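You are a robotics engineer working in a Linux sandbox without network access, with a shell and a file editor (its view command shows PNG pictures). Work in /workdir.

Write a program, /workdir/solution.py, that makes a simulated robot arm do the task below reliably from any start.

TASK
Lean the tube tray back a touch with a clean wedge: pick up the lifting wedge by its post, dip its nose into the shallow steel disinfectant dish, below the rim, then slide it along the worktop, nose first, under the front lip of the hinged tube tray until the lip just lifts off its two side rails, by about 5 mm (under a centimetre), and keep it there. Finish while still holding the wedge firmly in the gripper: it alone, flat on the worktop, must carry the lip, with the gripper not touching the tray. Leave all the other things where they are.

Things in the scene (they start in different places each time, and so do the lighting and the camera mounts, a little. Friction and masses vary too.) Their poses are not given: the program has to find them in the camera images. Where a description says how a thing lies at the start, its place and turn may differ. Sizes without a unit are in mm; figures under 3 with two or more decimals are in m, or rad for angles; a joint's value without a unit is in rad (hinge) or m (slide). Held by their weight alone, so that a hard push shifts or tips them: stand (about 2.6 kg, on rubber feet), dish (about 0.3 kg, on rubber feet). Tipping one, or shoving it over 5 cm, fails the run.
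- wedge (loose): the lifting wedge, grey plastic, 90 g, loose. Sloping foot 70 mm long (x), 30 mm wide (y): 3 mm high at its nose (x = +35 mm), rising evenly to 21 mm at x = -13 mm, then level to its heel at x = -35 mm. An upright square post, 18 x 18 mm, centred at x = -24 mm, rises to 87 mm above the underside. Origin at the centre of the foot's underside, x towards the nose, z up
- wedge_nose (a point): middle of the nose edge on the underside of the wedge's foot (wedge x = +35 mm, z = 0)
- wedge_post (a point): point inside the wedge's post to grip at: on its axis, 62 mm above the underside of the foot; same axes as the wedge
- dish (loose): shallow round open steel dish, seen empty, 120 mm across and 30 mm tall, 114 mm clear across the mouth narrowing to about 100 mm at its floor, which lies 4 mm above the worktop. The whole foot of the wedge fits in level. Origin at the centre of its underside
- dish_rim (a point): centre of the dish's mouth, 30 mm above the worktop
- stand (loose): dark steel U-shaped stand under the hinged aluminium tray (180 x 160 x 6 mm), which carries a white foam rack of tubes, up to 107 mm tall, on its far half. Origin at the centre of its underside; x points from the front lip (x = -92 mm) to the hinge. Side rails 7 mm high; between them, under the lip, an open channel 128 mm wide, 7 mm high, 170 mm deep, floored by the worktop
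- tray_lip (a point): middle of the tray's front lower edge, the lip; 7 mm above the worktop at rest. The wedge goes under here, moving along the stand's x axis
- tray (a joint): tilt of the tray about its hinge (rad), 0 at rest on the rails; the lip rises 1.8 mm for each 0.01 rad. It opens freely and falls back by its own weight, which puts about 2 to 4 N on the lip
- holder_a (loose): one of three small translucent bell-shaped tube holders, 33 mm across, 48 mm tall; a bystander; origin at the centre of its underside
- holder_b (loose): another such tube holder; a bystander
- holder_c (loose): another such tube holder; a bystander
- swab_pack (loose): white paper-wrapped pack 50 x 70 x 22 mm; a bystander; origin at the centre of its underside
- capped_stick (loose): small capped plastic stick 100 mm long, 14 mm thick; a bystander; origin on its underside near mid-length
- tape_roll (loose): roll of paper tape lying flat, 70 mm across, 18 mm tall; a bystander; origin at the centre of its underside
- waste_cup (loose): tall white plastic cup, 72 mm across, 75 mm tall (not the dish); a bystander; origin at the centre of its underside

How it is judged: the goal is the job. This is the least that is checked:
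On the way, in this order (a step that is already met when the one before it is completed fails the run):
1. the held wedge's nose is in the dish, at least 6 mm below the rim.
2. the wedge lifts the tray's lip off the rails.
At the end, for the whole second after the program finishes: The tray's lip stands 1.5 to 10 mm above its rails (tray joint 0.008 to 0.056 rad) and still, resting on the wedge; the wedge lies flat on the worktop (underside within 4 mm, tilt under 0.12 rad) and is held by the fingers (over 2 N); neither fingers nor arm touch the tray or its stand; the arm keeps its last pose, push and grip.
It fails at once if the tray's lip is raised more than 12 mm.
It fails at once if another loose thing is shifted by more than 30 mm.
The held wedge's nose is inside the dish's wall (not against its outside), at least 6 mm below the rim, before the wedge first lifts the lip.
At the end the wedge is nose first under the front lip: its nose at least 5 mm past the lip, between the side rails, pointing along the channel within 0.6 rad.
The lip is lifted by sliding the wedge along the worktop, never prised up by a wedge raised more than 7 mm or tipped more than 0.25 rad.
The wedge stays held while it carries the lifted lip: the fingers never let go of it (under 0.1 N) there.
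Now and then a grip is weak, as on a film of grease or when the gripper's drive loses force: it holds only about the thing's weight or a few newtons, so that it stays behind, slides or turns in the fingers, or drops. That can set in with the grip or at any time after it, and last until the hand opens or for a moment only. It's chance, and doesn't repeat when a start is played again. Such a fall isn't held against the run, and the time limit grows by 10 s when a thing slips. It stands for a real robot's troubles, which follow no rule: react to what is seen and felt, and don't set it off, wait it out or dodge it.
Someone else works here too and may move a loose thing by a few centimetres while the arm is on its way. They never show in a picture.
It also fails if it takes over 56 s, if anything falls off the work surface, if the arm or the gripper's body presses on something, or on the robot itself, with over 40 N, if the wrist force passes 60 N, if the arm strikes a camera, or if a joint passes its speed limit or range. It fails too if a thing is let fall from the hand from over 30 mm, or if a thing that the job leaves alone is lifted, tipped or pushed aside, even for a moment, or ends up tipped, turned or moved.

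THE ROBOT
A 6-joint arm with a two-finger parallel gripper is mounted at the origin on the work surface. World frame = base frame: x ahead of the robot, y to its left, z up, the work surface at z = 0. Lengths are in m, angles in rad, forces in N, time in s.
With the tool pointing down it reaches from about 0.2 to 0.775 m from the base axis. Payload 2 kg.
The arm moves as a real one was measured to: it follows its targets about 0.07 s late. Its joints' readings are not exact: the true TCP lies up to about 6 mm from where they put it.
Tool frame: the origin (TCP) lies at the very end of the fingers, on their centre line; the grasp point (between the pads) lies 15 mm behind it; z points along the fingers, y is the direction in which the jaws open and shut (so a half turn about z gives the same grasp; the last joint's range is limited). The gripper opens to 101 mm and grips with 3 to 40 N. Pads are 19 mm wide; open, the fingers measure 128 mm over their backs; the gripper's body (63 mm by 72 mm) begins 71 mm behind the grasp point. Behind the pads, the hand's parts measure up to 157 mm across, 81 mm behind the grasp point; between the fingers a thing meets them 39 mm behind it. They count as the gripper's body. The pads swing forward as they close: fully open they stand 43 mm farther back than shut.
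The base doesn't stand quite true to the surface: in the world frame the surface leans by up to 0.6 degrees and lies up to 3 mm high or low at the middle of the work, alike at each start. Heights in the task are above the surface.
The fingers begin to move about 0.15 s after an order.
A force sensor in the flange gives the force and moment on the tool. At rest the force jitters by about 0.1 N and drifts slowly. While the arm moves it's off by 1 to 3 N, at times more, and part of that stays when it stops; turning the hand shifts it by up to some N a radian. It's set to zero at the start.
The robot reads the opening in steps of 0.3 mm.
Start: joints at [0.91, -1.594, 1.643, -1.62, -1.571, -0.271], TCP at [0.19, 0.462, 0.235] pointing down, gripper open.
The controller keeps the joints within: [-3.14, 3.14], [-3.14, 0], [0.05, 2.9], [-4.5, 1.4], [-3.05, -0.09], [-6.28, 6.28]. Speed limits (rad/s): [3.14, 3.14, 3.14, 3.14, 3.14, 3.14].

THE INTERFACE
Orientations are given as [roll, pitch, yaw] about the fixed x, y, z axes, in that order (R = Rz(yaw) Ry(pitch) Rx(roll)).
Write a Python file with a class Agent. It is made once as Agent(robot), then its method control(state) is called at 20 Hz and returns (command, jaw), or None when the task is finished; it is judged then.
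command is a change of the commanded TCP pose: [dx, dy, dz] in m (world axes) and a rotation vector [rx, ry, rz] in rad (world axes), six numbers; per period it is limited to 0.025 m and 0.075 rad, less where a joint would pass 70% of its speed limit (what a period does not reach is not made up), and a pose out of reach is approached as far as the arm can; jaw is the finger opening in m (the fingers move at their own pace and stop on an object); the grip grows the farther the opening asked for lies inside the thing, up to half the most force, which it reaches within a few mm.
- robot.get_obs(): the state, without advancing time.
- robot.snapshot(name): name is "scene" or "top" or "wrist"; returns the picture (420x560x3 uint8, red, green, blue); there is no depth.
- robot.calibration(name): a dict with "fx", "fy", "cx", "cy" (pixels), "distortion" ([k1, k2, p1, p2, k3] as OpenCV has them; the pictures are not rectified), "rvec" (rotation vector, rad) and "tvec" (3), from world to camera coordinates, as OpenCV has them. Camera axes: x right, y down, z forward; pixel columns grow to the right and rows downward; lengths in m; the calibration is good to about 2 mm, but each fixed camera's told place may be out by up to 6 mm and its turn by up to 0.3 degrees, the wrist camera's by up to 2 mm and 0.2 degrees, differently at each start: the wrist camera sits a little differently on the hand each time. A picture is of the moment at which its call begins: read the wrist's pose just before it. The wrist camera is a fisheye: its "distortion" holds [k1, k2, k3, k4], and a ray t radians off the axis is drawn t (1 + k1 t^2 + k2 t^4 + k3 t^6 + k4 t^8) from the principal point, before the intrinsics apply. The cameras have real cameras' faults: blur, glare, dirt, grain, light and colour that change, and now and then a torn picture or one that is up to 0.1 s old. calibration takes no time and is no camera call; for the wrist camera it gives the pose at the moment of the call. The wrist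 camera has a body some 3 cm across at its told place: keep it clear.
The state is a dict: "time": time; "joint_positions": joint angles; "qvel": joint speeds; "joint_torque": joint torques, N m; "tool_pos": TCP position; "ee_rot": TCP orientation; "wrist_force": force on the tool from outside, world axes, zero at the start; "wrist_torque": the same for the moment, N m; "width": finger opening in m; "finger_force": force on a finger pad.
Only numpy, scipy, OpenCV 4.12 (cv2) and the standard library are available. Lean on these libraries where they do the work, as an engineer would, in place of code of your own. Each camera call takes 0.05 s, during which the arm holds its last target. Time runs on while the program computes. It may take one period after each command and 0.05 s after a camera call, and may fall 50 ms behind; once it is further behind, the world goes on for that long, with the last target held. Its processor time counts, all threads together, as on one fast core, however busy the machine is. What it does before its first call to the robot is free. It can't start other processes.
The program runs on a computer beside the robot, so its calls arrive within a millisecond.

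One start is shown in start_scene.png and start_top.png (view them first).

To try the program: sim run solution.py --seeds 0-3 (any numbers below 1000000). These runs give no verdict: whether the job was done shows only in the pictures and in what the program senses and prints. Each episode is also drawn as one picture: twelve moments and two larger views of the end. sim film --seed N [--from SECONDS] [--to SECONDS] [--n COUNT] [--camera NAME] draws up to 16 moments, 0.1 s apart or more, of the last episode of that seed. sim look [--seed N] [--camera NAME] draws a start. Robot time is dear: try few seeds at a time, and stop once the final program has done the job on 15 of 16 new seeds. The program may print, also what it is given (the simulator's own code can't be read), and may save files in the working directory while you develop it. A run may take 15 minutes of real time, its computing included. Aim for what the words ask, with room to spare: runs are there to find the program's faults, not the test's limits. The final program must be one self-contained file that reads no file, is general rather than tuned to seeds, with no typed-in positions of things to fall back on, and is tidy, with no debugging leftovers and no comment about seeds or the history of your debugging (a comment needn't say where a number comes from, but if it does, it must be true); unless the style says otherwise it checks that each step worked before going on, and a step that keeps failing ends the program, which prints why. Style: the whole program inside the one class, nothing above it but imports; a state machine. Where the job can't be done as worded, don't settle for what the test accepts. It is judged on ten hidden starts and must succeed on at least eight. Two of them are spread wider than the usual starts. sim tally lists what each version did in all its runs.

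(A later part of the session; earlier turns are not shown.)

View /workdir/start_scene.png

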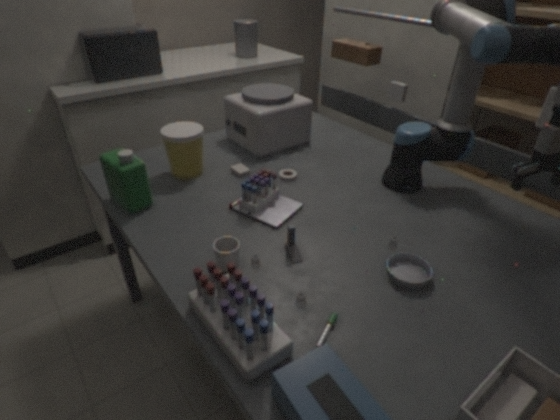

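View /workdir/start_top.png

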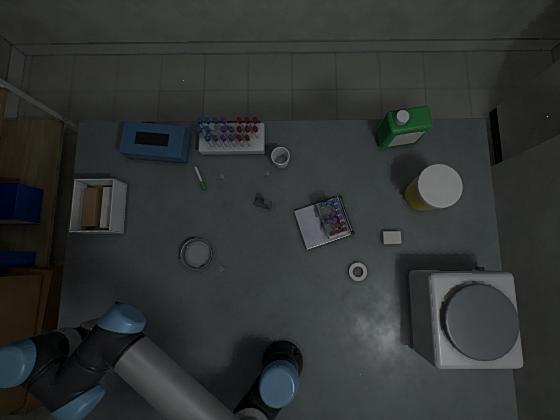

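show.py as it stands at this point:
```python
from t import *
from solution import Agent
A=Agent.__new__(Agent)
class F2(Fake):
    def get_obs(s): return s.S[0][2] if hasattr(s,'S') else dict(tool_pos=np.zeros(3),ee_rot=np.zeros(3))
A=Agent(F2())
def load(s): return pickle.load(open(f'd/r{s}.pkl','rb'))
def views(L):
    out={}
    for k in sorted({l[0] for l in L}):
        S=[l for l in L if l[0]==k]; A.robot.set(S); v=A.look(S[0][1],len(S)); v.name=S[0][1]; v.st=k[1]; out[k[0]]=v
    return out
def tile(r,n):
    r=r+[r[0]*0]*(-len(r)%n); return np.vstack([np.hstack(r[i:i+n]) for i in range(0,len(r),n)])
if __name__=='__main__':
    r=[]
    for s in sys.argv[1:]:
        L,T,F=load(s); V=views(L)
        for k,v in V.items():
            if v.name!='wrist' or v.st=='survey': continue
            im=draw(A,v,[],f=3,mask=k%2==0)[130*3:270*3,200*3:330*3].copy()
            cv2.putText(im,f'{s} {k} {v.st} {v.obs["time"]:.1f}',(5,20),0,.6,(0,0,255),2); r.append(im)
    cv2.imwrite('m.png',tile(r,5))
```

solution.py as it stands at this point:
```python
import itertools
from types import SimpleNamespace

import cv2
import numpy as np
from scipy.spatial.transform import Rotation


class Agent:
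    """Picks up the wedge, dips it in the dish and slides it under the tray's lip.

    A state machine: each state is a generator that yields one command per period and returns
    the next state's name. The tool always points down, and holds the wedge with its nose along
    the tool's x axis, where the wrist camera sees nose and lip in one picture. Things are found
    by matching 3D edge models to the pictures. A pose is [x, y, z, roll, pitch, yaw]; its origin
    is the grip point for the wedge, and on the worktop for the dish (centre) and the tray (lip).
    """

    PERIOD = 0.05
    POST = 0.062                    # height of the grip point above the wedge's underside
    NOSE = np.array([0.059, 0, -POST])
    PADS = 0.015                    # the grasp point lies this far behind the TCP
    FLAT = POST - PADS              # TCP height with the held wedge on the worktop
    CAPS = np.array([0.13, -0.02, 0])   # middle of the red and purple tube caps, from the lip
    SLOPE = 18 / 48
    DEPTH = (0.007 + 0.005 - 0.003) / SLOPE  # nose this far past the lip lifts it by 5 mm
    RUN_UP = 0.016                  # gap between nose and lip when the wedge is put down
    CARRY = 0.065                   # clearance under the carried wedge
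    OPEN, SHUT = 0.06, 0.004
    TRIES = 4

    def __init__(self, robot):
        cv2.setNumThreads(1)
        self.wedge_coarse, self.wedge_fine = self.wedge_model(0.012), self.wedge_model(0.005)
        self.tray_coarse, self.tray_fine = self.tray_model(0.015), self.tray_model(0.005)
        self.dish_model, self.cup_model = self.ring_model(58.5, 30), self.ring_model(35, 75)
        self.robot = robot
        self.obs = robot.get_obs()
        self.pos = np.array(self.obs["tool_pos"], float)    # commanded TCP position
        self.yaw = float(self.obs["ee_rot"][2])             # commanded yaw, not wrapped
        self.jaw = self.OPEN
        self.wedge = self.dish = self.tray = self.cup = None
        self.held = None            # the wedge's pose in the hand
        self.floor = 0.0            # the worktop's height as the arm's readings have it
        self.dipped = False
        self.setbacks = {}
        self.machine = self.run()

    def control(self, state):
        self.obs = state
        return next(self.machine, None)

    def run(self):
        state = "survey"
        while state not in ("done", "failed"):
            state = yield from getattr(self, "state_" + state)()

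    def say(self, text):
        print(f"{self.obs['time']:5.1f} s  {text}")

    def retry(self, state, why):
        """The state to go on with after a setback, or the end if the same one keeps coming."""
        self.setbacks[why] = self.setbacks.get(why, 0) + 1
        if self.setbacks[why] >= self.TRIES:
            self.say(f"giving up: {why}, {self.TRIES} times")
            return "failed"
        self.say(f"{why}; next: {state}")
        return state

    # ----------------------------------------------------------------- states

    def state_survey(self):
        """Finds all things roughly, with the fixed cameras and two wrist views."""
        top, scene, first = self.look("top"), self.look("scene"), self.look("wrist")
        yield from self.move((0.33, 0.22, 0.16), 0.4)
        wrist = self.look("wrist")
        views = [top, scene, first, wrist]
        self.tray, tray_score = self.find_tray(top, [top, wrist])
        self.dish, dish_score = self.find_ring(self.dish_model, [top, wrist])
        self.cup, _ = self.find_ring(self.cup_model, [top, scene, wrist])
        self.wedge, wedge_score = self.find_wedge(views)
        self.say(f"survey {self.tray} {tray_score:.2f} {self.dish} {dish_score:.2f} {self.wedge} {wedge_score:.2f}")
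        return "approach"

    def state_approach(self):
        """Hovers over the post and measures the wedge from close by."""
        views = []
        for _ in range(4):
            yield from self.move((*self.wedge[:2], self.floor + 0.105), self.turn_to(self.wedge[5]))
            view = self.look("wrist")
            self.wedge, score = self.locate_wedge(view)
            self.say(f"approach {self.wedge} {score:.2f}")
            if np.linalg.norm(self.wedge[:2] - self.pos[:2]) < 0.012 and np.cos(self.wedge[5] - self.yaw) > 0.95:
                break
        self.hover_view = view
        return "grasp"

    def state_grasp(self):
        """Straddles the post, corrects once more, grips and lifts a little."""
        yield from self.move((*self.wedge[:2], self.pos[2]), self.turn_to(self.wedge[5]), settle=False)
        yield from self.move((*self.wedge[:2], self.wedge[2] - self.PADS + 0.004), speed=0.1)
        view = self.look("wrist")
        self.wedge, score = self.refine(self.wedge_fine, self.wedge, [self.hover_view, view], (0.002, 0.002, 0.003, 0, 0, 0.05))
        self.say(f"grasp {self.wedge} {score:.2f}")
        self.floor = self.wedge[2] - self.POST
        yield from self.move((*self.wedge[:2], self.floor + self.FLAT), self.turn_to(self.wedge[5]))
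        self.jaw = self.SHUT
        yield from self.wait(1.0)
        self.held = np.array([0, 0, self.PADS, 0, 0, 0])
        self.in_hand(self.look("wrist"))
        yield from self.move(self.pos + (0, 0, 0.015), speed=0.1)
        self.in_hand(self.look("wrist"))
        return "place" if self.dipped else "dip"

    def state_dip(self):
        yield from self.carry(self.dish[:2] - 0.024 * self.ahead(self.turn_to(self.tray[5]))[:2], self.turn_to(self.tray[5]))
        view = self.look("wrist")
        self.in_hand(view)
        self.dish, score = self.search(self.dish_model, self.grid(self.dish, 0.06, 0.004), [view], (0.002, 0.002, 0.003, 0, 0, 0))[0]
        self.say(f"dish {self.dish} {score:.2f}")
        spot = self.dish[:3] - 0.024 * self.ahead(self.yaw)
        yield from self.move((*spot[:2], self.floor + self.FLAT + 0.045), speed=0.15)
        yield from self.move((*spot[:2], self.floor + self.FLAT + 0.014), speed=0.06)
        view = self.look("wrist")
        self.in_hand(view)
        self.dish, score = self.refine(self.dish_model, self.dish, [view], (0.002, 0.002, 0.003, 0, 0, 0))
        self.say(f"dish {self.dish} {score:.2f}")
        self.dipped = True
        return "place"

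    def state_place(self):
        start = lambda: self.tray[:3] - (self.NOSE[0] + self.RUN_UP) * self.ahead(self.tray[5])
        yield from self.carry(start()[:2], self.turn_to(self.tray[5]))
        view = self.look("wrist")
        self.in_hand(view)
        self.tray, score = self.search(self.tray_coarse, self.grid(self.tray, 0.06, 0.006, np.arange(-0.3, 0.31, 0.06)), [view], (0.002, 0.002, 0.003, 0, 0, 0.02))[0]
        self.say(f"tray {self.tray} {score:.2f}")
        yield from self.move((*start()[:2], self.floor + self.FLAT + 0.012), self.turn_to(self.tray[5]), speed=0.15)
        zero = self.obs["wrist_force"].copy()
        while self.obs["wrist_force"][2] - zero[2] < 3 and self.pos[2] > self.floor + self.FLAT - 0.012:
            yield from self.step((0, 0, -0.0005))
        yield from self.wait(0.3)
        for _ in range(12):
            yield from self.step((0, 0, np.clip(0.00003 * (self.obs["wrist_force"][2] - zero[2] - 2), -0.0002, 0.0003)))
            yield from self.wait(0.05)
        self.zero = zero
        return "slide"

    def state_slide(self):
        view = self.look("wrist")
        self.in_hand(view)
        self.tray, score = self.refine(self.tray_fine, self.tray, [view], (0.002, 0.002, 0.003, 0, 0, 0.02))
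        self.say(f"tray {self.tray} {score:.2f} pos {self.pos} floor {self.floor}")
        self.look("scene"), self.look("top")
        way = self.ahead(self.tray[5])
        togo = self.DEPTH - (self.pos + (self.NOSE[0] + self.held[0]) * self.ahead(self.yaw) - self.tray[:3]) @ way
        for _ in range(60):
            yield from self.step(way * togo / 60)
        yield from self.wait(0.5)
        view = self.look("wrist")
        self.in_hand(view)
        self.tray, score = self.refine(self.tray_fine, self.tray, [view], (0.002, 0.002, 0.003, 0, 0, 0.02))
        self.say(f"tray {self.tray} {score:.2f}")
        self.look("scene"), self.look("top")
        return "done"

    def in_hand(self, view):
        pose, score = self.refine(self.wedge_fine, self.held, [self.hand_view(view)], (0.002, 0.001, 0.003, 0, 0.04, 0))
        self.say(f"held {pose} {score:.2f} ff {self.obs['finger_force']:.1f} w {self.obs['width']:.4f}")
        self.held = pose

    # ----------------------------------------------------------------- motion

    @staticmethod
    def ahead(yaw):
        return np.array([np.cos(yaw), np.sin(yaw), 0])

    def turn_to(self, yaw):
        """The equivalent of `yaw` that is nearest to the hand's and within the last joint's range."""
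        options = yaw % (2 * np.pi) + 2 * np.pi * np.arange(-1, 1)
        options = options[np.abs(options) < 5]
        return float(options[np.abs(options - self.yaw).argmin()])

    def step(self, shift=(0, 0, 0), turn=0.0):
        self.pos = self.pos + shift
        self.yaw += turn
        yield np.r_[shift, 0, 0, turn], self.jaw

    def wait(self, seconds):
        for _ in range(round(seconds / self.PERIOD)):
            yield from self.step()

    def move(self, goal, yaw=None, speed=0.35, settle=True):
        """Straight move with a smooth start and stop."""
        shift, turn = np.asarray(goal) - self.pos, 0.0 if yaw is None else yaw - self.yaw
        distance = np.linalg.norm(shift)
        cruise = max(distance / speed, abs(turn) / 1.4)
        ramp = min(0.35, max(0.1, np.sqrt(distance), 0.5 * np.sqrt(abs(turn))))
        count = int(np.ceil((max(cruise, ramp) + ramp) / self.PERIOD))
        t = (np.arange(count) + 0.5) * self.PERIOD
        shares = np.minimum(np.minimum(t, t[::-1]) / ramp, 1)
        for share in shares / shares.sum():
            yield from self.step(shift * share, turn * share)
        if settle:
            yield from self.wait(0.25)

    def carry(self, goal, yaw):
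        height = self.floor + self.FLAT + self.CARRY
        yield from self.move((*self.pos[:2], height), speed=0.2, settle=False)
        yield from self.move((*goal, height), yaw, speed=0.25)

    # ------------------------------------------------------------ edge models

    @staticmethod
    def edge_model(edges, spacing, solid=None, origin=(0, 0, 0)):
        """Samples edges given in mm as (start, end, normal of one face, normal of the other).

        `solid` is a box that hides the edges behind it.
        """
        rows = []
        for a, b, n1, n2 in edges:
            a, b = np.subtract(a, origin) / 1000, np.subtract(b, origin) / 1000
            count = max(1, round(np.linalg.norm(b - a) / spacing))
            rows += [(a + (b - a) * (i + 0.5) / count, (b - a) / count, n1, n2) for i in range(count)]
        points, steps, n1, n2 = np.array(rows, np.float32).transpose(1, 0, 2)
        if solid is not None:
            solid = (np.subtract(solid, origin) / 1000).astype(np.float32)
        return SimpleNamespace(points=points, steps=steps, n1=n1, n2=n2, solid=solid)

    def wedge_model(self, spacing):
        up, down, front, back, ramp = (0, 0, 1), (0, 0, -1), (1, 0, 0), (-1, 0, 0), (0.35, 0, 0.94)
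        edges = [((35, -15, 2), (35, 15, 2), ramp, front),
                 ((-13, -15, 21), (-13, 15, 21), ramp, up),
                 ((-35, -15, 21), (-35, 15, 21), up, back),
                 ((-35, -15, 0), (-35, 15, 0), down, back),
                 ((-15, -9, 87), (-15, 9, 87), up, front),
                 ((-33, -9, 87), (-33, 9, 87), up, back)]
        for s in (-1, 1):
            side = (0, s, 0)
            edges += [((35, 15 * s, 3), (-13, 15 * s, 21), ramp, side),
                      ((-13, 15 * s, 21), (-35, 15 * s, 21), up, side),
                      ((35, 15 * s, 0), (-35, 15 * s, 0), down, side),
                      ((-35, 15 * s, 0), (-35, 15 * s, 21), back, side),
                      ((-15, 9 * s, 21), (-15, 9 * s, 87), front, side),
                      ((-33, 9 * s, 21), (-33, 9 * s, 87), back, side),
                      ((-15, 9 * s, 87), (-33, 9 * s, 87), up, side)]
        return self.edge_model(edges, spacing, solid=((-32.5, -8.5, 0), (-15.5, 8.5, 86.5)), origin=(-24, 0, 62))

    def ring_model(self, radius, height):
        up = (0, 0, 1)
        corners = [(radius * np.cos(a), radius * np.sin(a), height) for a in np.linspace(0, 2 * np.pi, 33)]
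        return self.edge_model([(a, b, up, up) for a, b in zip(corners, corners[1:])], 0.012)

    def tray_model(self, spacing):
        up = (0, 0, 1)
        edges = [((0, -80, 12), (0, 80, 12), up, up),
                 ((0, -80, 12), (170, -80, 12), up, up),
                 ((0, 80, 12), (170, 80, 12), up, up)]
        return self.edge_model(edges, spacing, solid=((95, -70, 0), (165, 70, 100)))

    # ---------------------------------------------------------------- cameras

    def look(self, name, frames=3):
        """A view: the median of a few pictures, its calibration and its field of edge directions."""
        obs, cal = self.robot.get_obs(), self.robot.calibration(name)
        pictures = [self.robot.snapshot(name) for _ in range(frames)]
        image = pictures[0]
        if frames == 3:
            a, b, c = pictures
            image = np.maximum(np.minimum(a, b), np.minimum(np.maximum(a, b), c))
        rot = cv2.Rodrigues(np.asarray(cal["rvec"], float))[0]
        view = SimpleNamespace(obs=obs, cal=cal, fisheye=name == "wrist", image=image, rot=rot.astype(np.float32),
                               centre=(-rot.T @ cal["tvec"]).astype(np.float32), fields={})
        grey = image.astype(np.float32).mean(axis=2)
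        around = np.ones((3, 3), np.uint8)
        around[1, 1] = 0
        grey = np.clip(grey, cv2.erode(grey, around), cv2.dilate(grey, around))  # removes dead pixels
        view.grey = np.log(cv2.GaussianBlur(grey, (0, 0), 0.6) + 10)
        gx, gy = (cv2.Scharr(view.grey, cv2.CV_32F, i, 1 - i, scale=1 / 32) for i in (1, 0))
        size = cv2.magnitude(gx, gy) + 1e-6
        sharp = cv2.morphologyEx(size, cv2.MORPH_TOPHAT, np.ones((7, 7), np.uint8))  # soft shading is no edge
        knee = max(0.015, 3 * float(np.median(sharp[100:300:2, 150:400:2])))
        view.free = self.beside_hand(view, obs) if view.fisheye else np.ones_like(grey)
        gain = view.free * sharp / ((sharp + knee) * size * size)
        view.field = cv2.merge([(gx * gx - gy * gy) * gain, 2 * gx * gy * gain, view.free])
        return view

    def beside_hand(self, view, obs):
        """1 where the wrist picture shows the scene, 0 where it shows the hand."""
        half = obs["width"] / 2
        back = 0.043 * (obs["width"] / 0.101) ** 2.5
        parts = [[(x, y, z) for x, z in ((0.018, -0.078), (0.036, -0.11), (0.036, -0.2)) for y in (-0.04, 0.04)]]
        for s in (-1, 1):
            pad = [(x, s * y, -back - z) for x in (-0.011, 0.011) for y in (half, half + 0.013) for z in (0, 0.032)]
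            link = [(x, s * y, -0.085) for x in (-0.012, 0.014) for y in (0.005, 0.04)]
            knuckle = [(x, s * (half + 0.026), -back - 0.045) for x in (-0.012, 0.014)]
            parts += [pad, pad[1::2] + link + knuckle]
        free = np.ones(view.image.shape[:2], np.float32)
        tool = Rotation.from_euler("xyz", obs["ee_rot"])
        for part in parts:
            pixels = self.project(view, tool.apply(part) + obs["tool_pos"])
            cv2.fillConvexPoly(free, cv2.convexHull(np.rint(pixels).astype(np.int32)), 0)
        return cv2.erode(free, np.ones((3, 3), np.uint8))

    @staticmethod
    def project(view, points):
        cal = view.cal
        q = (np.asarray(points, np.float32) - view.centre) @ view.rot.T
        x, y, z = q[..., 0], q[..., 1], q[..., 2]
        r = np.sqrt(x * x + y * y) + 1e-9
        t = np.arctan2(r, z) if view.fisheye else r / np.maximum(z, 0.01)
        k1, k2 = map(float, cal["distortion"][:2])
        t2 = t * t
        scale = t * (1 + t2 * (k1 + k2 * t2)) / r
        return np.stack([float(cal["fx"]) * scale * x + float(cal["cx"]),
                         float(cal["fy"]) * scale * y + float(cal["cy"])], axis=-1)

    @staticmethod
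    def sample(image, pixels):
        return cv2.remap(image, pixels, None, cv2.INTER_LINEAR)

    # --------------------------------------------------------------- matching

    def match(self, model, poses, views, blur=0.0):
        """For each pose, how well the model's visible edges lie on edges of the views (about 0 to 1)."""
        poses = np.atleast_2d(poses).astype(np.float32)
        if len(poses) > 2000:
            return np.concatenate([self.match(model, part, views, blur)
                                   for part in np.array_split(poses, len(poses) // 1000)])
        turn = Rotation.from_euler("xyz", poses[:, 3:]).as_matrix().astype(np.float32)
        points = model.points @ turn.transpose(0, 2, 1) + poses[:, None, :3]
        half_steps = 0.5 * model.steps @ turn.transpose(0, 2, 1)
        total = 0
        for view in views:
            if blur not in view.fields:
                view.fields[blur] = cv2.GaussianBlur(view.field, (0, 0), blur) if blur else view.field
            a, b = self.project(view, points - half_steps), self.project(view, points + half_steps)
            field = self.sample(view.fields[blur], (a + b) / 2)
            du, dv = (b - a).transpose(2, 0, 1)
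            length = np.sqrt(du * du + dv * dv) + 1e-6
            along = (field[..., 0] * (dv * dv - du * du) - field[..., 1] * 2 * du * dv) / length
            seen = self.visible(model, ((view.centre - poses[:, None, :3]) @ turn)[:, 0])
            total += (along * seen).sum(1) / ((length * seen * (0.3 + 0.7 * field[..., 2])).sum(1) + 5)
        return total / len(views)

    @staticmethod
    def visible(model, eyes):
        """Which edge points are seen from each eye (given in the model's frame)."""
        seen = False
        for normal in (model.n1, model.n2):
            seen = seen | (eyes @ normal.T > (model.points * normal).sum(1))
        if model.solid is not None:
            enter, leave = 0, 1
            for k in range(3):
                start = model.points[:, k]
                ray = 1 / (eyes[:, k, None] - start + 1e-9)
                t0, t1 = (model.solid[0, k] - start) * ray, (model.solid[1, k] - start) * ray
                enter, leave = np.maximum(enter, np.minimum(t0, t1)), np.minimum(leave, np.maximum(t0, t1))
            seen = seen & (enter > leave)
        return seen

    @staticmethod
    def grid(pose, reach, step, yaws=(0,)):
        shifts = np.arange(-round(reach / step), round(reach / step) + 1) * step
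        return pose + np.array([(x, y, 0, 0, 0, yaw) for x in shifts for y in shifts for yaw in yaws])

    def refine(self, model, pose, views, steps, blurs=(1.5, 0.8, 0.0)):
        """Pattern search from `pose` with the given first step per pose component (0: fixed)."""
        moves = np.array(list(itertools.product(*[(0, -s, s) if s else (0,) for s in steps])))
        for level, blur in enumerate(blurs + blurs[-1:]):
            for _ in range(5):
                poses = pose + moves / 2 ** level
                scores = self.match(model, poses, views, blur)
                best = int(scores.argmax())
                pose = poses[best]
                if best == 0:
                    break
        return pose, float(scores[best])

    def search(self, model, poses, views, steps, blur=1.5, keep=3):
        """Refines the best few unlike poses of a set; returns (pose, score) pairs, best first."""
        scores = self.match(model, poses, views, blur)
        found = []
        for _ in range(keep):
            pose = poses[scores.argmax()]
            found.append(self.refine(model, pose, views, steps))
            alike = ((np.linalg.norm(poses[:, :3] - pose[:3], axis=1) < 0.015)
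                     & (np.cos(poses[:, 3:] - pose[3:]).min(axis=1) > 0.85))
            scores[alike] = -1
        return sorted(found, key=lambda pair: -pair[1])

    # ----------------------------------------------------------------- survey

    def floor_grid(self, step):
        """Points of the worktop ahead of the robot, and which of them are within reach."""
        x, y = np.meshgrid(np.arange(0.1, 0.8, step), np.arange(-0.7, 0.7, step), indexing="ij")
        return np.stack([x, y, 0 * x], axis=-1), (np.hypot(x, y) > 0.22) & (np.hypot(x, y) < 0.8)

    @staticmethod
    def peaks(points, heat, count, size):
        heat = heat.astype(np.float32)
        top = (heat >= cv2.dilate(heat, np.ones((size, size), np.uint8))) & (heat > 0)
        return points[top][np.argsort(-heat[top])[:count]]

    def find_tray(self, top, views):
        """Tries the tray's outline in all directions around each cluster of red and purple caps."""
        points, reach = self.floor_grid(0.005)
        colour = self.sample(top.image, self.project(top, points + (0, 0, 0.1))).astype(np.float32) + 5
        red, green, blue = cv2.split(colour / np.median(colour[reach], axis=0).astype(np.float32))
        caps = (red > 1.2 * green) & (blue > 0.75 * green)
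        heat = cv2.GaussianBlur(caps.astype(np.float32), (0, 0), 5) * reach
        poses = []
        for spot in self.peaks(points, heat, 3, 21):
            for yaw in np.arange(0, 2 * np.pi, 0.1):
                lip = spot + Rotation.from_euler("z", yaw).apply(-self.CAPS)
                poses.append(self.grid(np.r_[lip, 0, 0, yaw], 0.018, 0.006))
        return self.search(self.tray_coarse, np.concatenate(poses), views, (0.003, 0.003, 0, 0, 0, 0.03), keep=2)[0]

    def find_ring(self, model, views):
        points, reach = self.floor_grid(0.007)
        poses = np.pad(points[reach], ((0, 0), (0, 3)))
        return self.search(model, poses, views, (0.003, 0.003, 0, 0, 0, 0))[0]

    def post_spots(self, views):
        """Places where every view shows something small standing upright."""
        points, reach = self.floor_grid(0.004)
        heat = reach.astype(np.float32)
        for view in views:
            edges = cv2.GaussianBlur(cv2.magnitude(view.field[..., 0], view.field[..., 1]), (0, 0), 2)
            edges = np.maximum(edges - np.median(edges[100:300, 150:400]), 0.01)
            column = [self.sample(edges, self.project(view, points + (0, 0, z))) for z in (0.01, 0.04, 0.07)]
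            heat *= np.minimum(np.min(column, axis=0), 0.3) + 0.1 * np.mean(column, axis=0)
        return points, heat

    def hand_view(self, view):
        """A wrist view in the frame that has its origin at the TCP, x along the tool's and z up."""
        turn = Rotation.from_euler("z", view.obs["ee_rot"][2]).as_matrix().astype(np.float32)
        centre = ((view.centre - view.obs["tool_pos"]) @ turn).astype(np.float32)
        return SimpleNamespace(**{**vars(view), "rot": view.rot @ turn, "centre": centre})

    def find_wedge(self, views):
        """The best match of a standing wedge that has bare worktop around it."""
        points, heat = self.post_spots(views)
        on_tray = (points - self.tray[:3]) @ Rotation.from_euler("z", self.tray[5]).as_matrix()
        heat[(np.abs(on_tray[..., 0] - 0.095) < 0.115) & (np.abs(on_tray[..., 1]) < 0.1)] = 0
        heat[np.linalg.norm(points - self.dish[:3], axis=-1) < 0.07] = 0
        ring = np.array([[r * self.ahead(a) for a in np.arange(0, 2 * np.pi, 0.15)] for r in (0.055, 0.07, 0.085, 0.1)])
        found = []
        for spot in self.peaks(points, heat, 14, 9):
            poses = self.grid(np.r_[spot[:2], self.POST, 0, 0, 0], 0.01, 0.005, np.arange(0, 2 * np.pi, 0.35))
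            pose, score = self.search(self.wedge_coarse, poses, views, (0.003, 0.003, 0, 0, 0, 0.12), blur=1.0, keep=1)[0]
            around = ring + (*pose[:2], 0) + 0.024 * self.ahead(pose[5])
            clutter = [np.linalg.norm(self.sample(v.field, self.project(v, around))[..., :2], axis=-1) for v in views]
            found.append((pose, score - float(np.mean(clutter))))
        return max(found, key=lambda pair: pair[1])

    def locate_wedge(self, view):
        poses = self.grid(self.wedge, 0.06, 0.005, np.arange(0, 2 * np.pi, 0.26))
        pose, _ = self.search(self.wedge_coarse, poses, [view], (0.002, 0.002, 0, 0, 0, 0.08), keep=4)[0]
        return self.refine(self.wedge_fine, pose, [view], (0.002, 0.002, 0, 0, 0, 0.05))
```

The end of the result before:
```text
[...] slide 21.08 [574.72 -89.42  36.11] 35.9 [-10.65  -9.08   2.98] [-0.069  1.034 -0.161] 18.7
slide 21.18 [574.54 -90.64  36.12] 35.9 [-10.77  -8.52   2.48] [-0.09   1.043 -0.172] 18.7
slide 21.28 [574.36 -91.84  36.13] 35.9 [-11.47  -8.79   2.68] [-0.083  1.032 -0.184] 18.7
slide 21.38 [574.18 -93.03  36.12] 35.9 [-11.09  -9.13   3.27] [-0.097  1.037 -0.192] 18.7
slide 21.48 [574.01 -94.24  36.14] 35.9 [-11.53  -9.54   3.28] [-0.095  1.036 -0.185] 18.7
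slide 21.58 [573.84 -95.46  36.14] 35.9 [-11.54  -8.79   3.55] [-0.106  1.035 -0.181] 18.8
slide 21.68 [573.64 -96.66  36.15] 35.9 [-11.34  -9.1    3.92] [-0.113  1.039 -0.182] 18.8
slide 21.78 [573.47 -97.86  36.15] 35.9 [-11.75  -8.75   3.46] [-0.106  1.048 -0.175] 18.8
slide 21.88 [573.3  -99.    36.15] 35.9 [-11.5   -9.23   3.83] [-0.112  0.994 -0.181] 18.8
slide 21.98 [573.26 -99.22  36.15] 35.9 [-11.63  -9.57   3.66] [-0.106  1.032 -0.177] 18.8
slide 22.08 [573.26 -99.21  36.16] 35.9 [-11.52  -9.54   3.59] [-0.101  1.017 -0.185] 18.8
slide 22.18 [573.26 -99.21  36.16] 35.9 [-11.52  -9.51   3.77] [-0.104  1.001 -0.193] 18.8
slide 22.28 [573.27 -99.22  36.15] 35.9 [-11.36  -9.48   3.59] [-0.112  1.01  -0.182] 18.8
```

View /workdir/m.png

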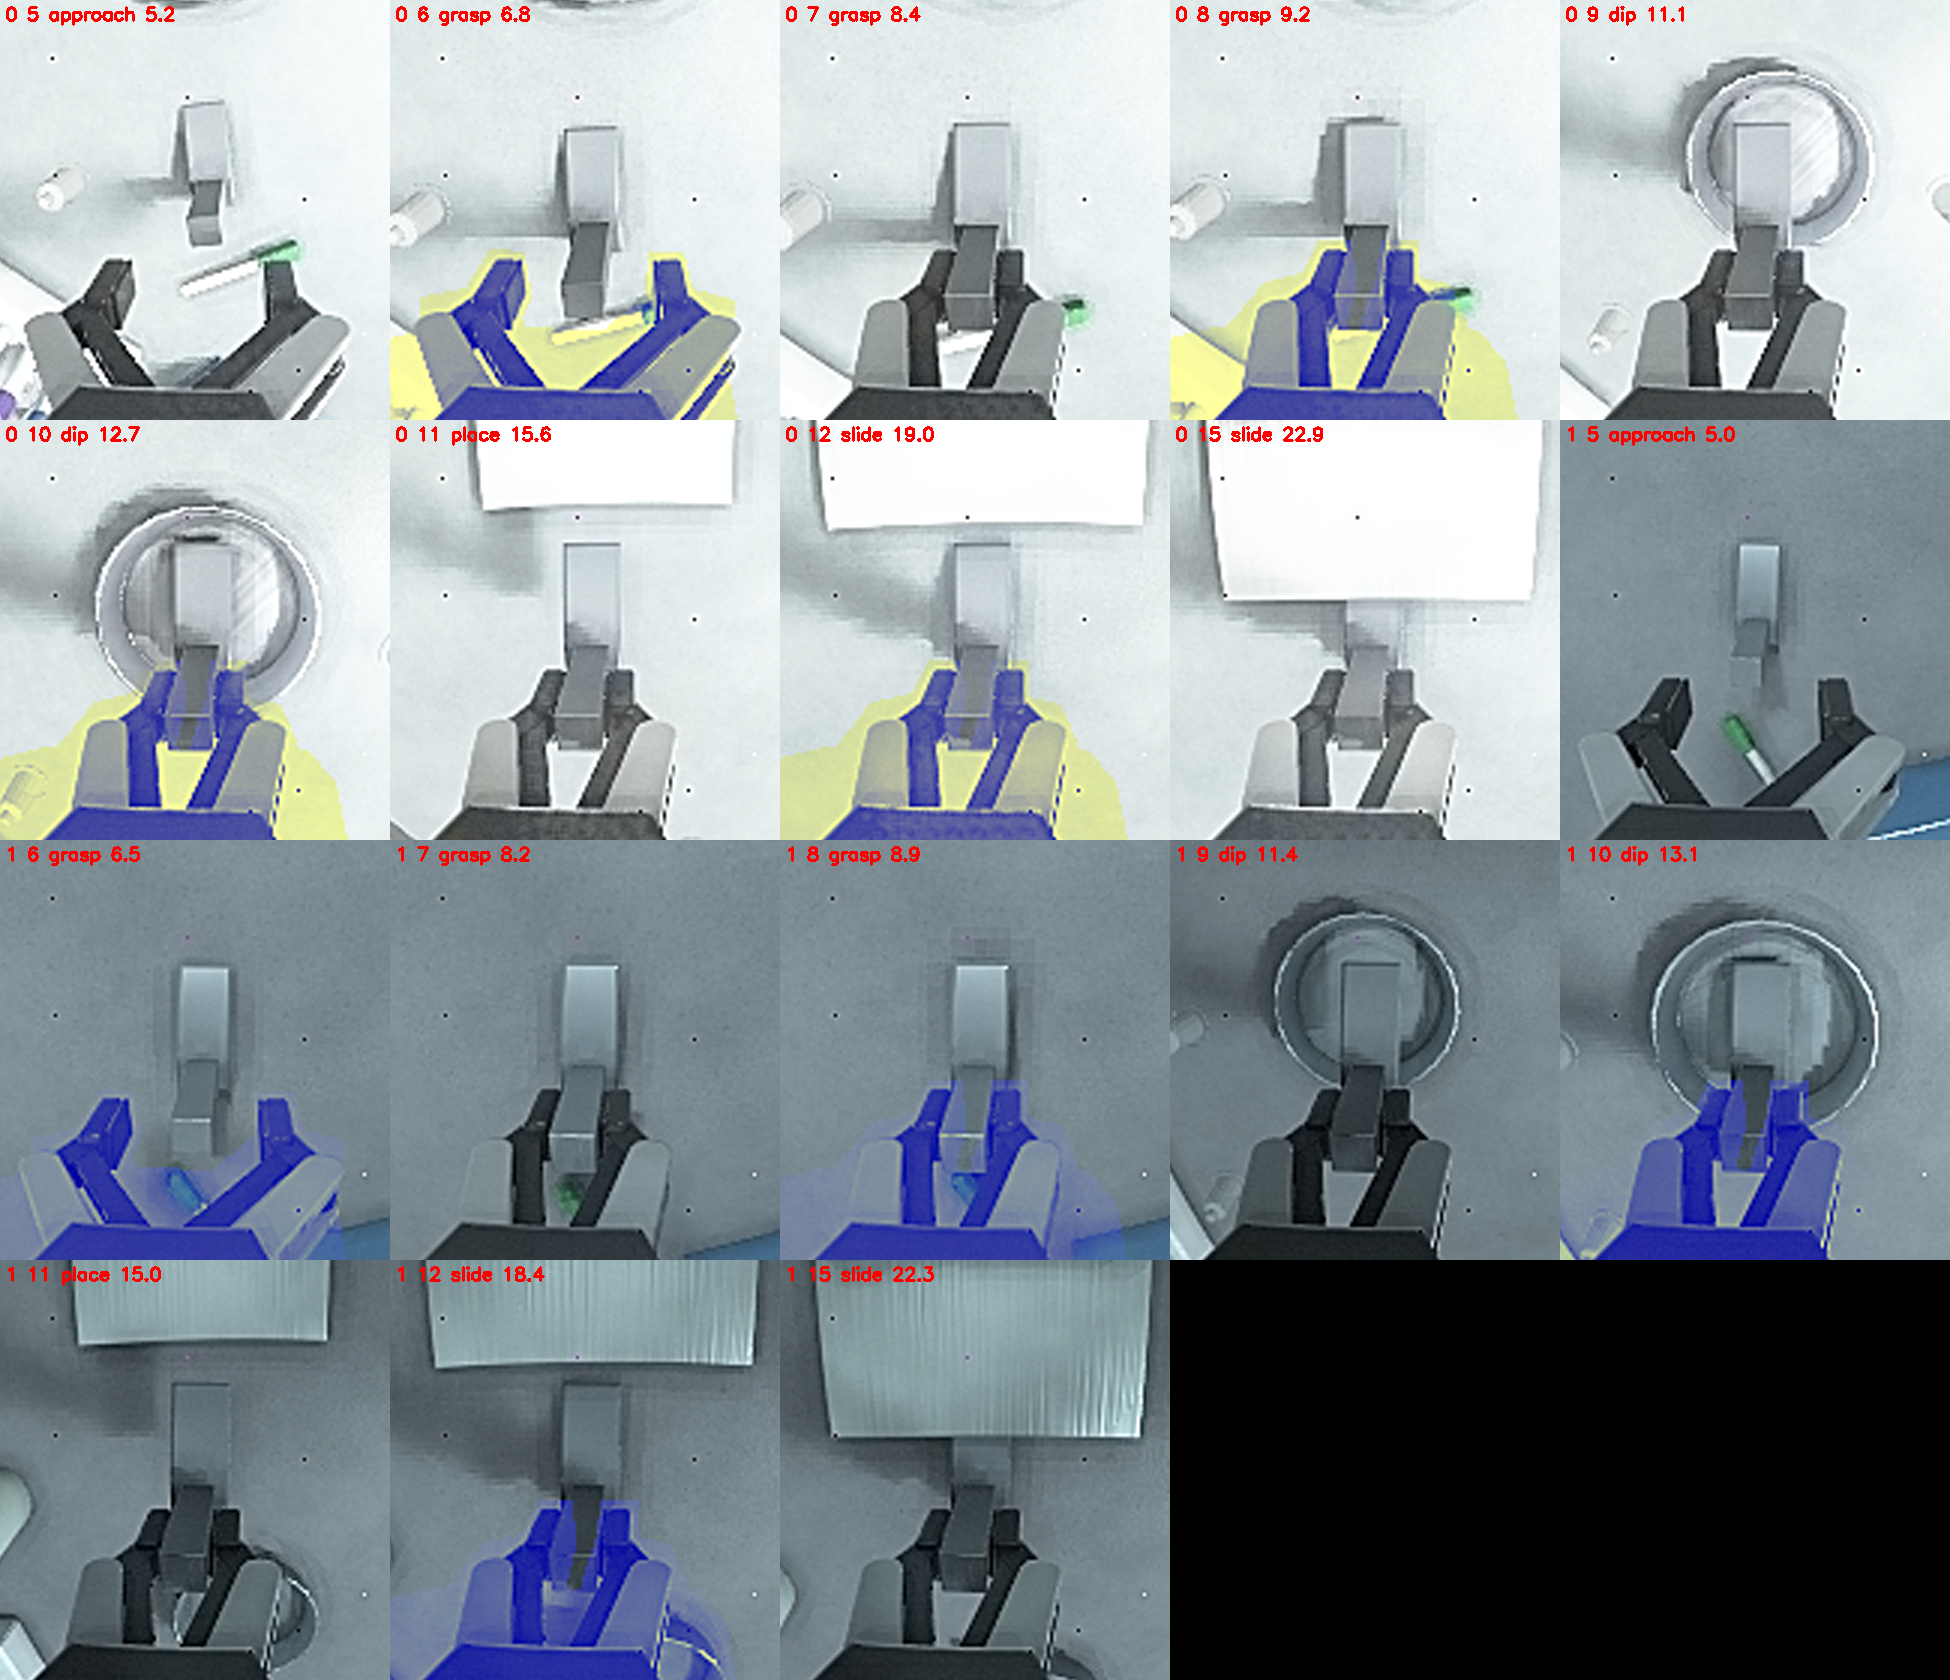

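```bash
cd /workdir; python3 - <<'E'
s=open('solution.py').read()
s=s.replace("""                 ((-15, -9, 87), (-15, 9, 87), up, front),""","""                 ((-15, -9, 21), (-15, 9, 21), front, front),
                 ((-15, -9, 87), (-15, 9, 87), up, front),""")
s=s.replace("""        return cv2.erode(free, np.ones((3, 3), np.uint8))
""","""        free = cv2.erode(free, np.ones((3, 3), np.uint8))
        between = [(x, y, z) for x in (-0.012, 0.012) for y in (-half - 0.001, half + 0.001) for z in (0.02, -0.05)]
        pixels = self.project(view, tool.apply(between) + obs["tool_pos"])
        if half < 0.012:  # a held post hides the fingers
            cv2.fillConvexPoly(free, cv2.convexHull(np.rint(pixels).astype(np.int32)), 1)
        return free
""")
open('solution.py','w').write(s)
E
cat > t3.py <<'E'
from show import *
r=[]
for s in ['0','1']:
    L,T,F=load(s); V=views(L)
    w=[f[2] for f in F if f[1].startswith('grasp')][0]
    for ks in ([5],[6],[7],[5,6],[4,5,6]):
        out=[]
        for z in np.arange(.044,.07,.003):
            p=w.copy(); p[2]=z; p,sc=A.refine(A.wedge_fine,p,[V[k] for k in ks],(.002,.002,0,0,0,.04)); out.append((sc,p))
        print(s,ks,np.array([o[0] for o in out]).round(2))
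        if len(ks)==1 and ks[0]>5:
            for p in (max(out,key=lambda o:o[0])[1],out[4][1]):
                r.append(draw(A,V[ks[0]],[(A.wedge_fine,p,(0,0,255))],f=9)[160*9:250*9,240*9:290*9])
cv2.imwrite('m.png',tile(r,4))
E
python3 t3.py
```

View /workdir/m.png

```text
0 [5] [0.56 0.56 0.56 0.56 0.55 0.54 0.53 0.5  0.48]
0 [6] [0.63 0.65 0.66 0.64 0.61 0.58 0.56 0.54 0.51]
0 [7] [0.57 0.59 0.59 0.58 0.57 0.55 0.55 0.52 0.48]
0 [5, 6] [0.58 0.6  0.61 0.6  0.57 0.56 0.54 0.51 0.48]
0 [4, 5, 6] [0.5  0.51 0.51 0.5  0.47 0.45 0.44 0.42 0.39]
1 [5] [0.59 0.59 0.59 0.58 0.57 0.54 0.52 0.5  0.49]
1 [6] [0.6  0.62 0.61 0.59 0.57 0.56 0.55 0.51 0.47]
1 [7] [0.67 0.67 0.69 0.68 0.64 0.59 0.55 0.51 0.51]
1 [5, 6] [0.59 0.6  0.6  0.58 0.56 0.54 0.51 0.49 0.48]
1 [4, 5, 6] [0.42 0.42 0.4  0.4  0.4  0.43 0.43 0.42 0.39]
```

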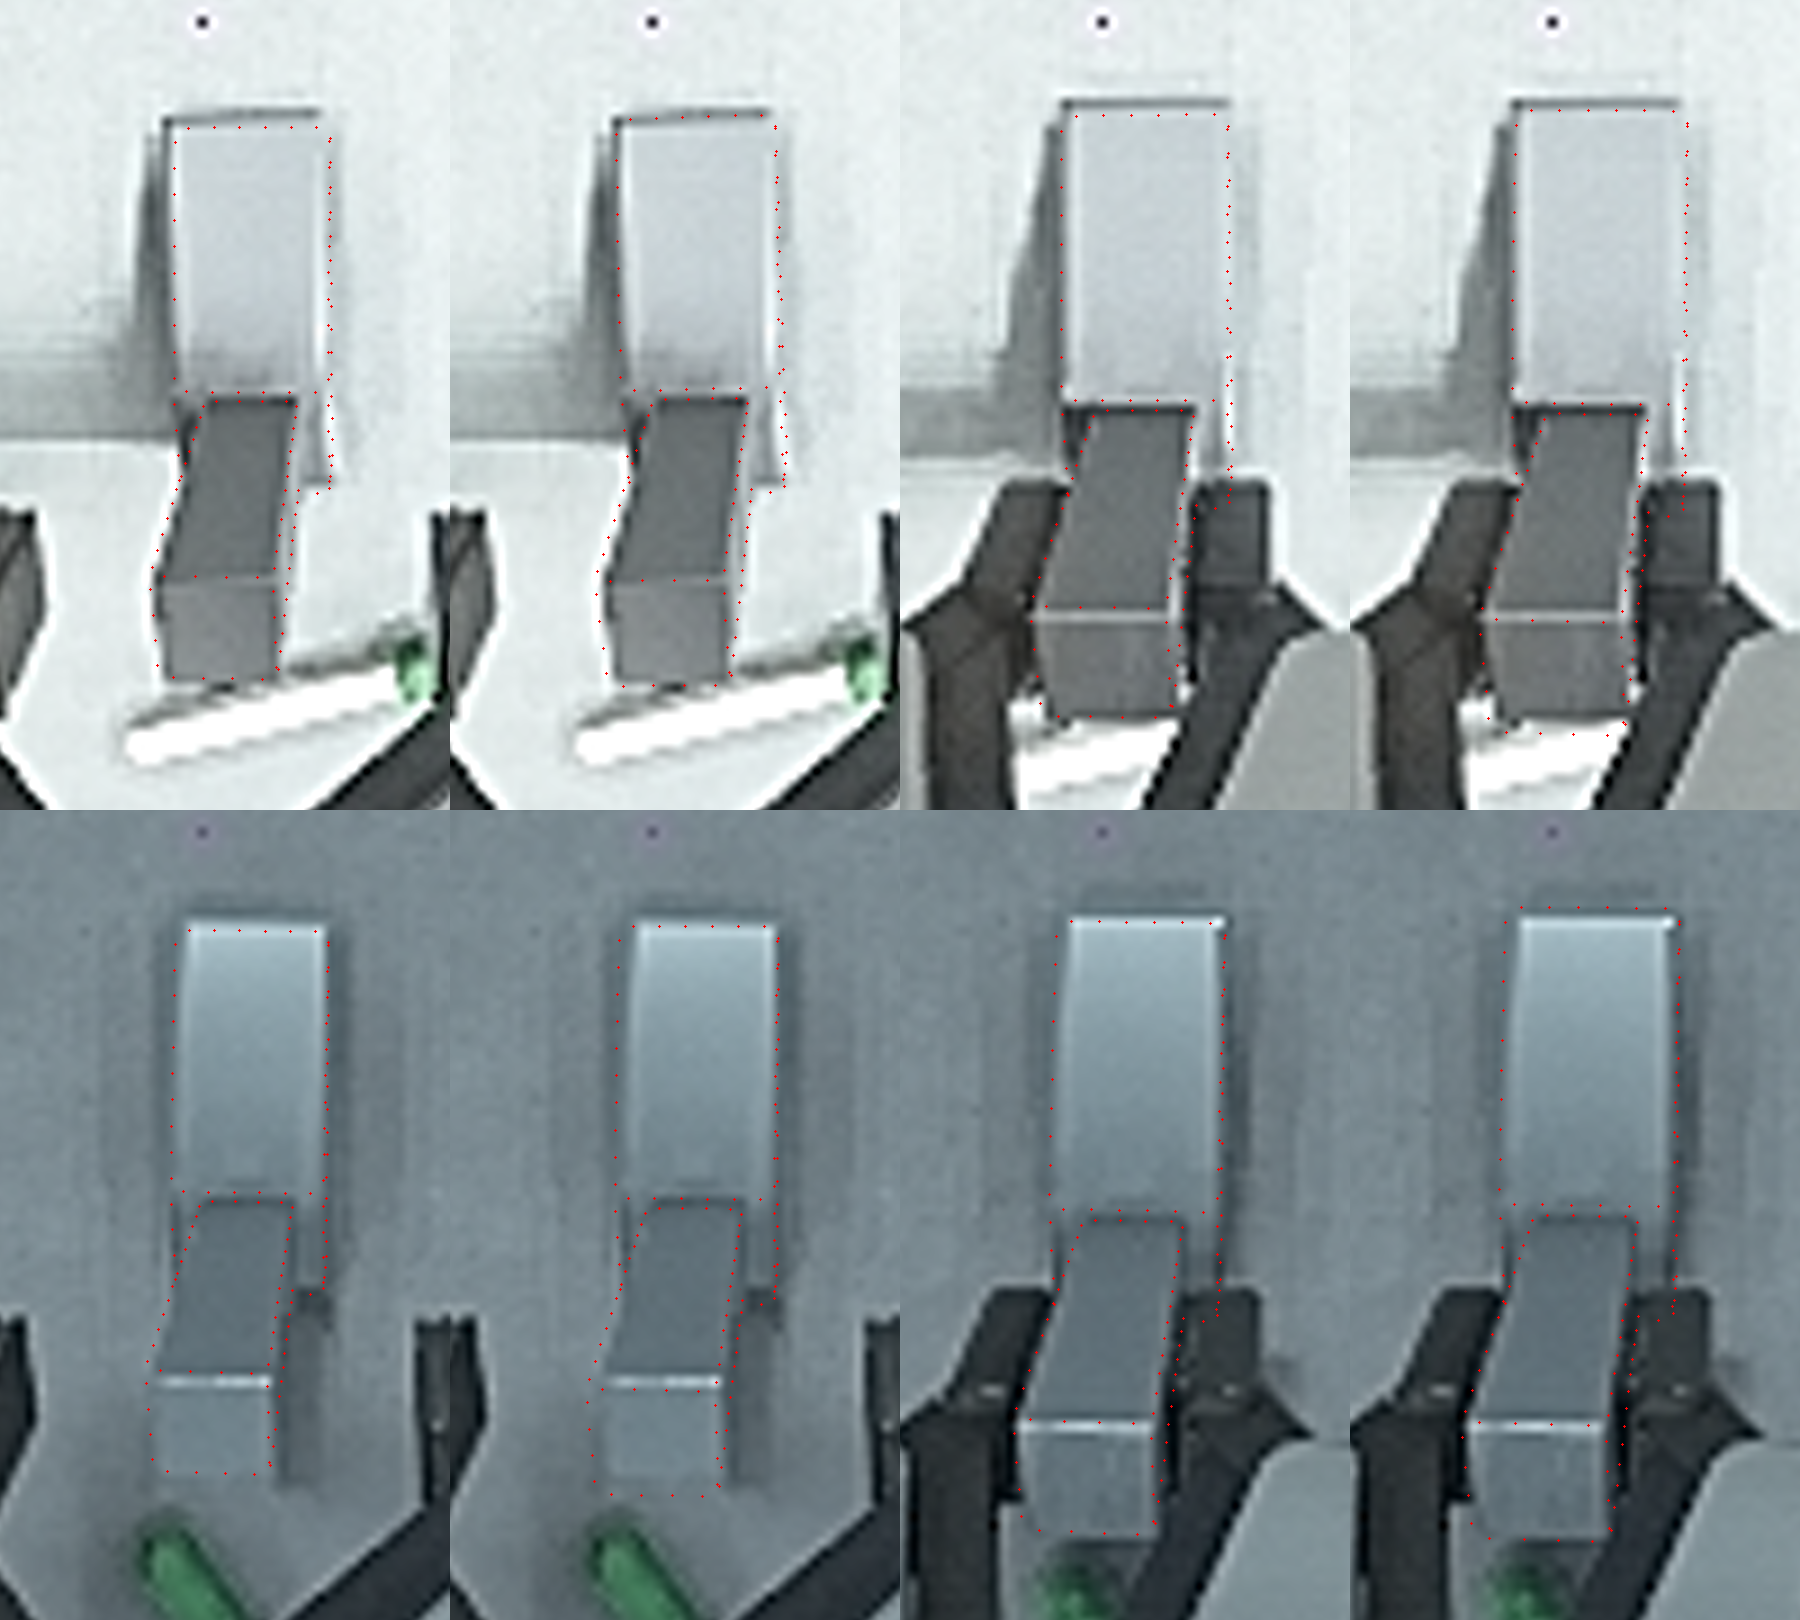

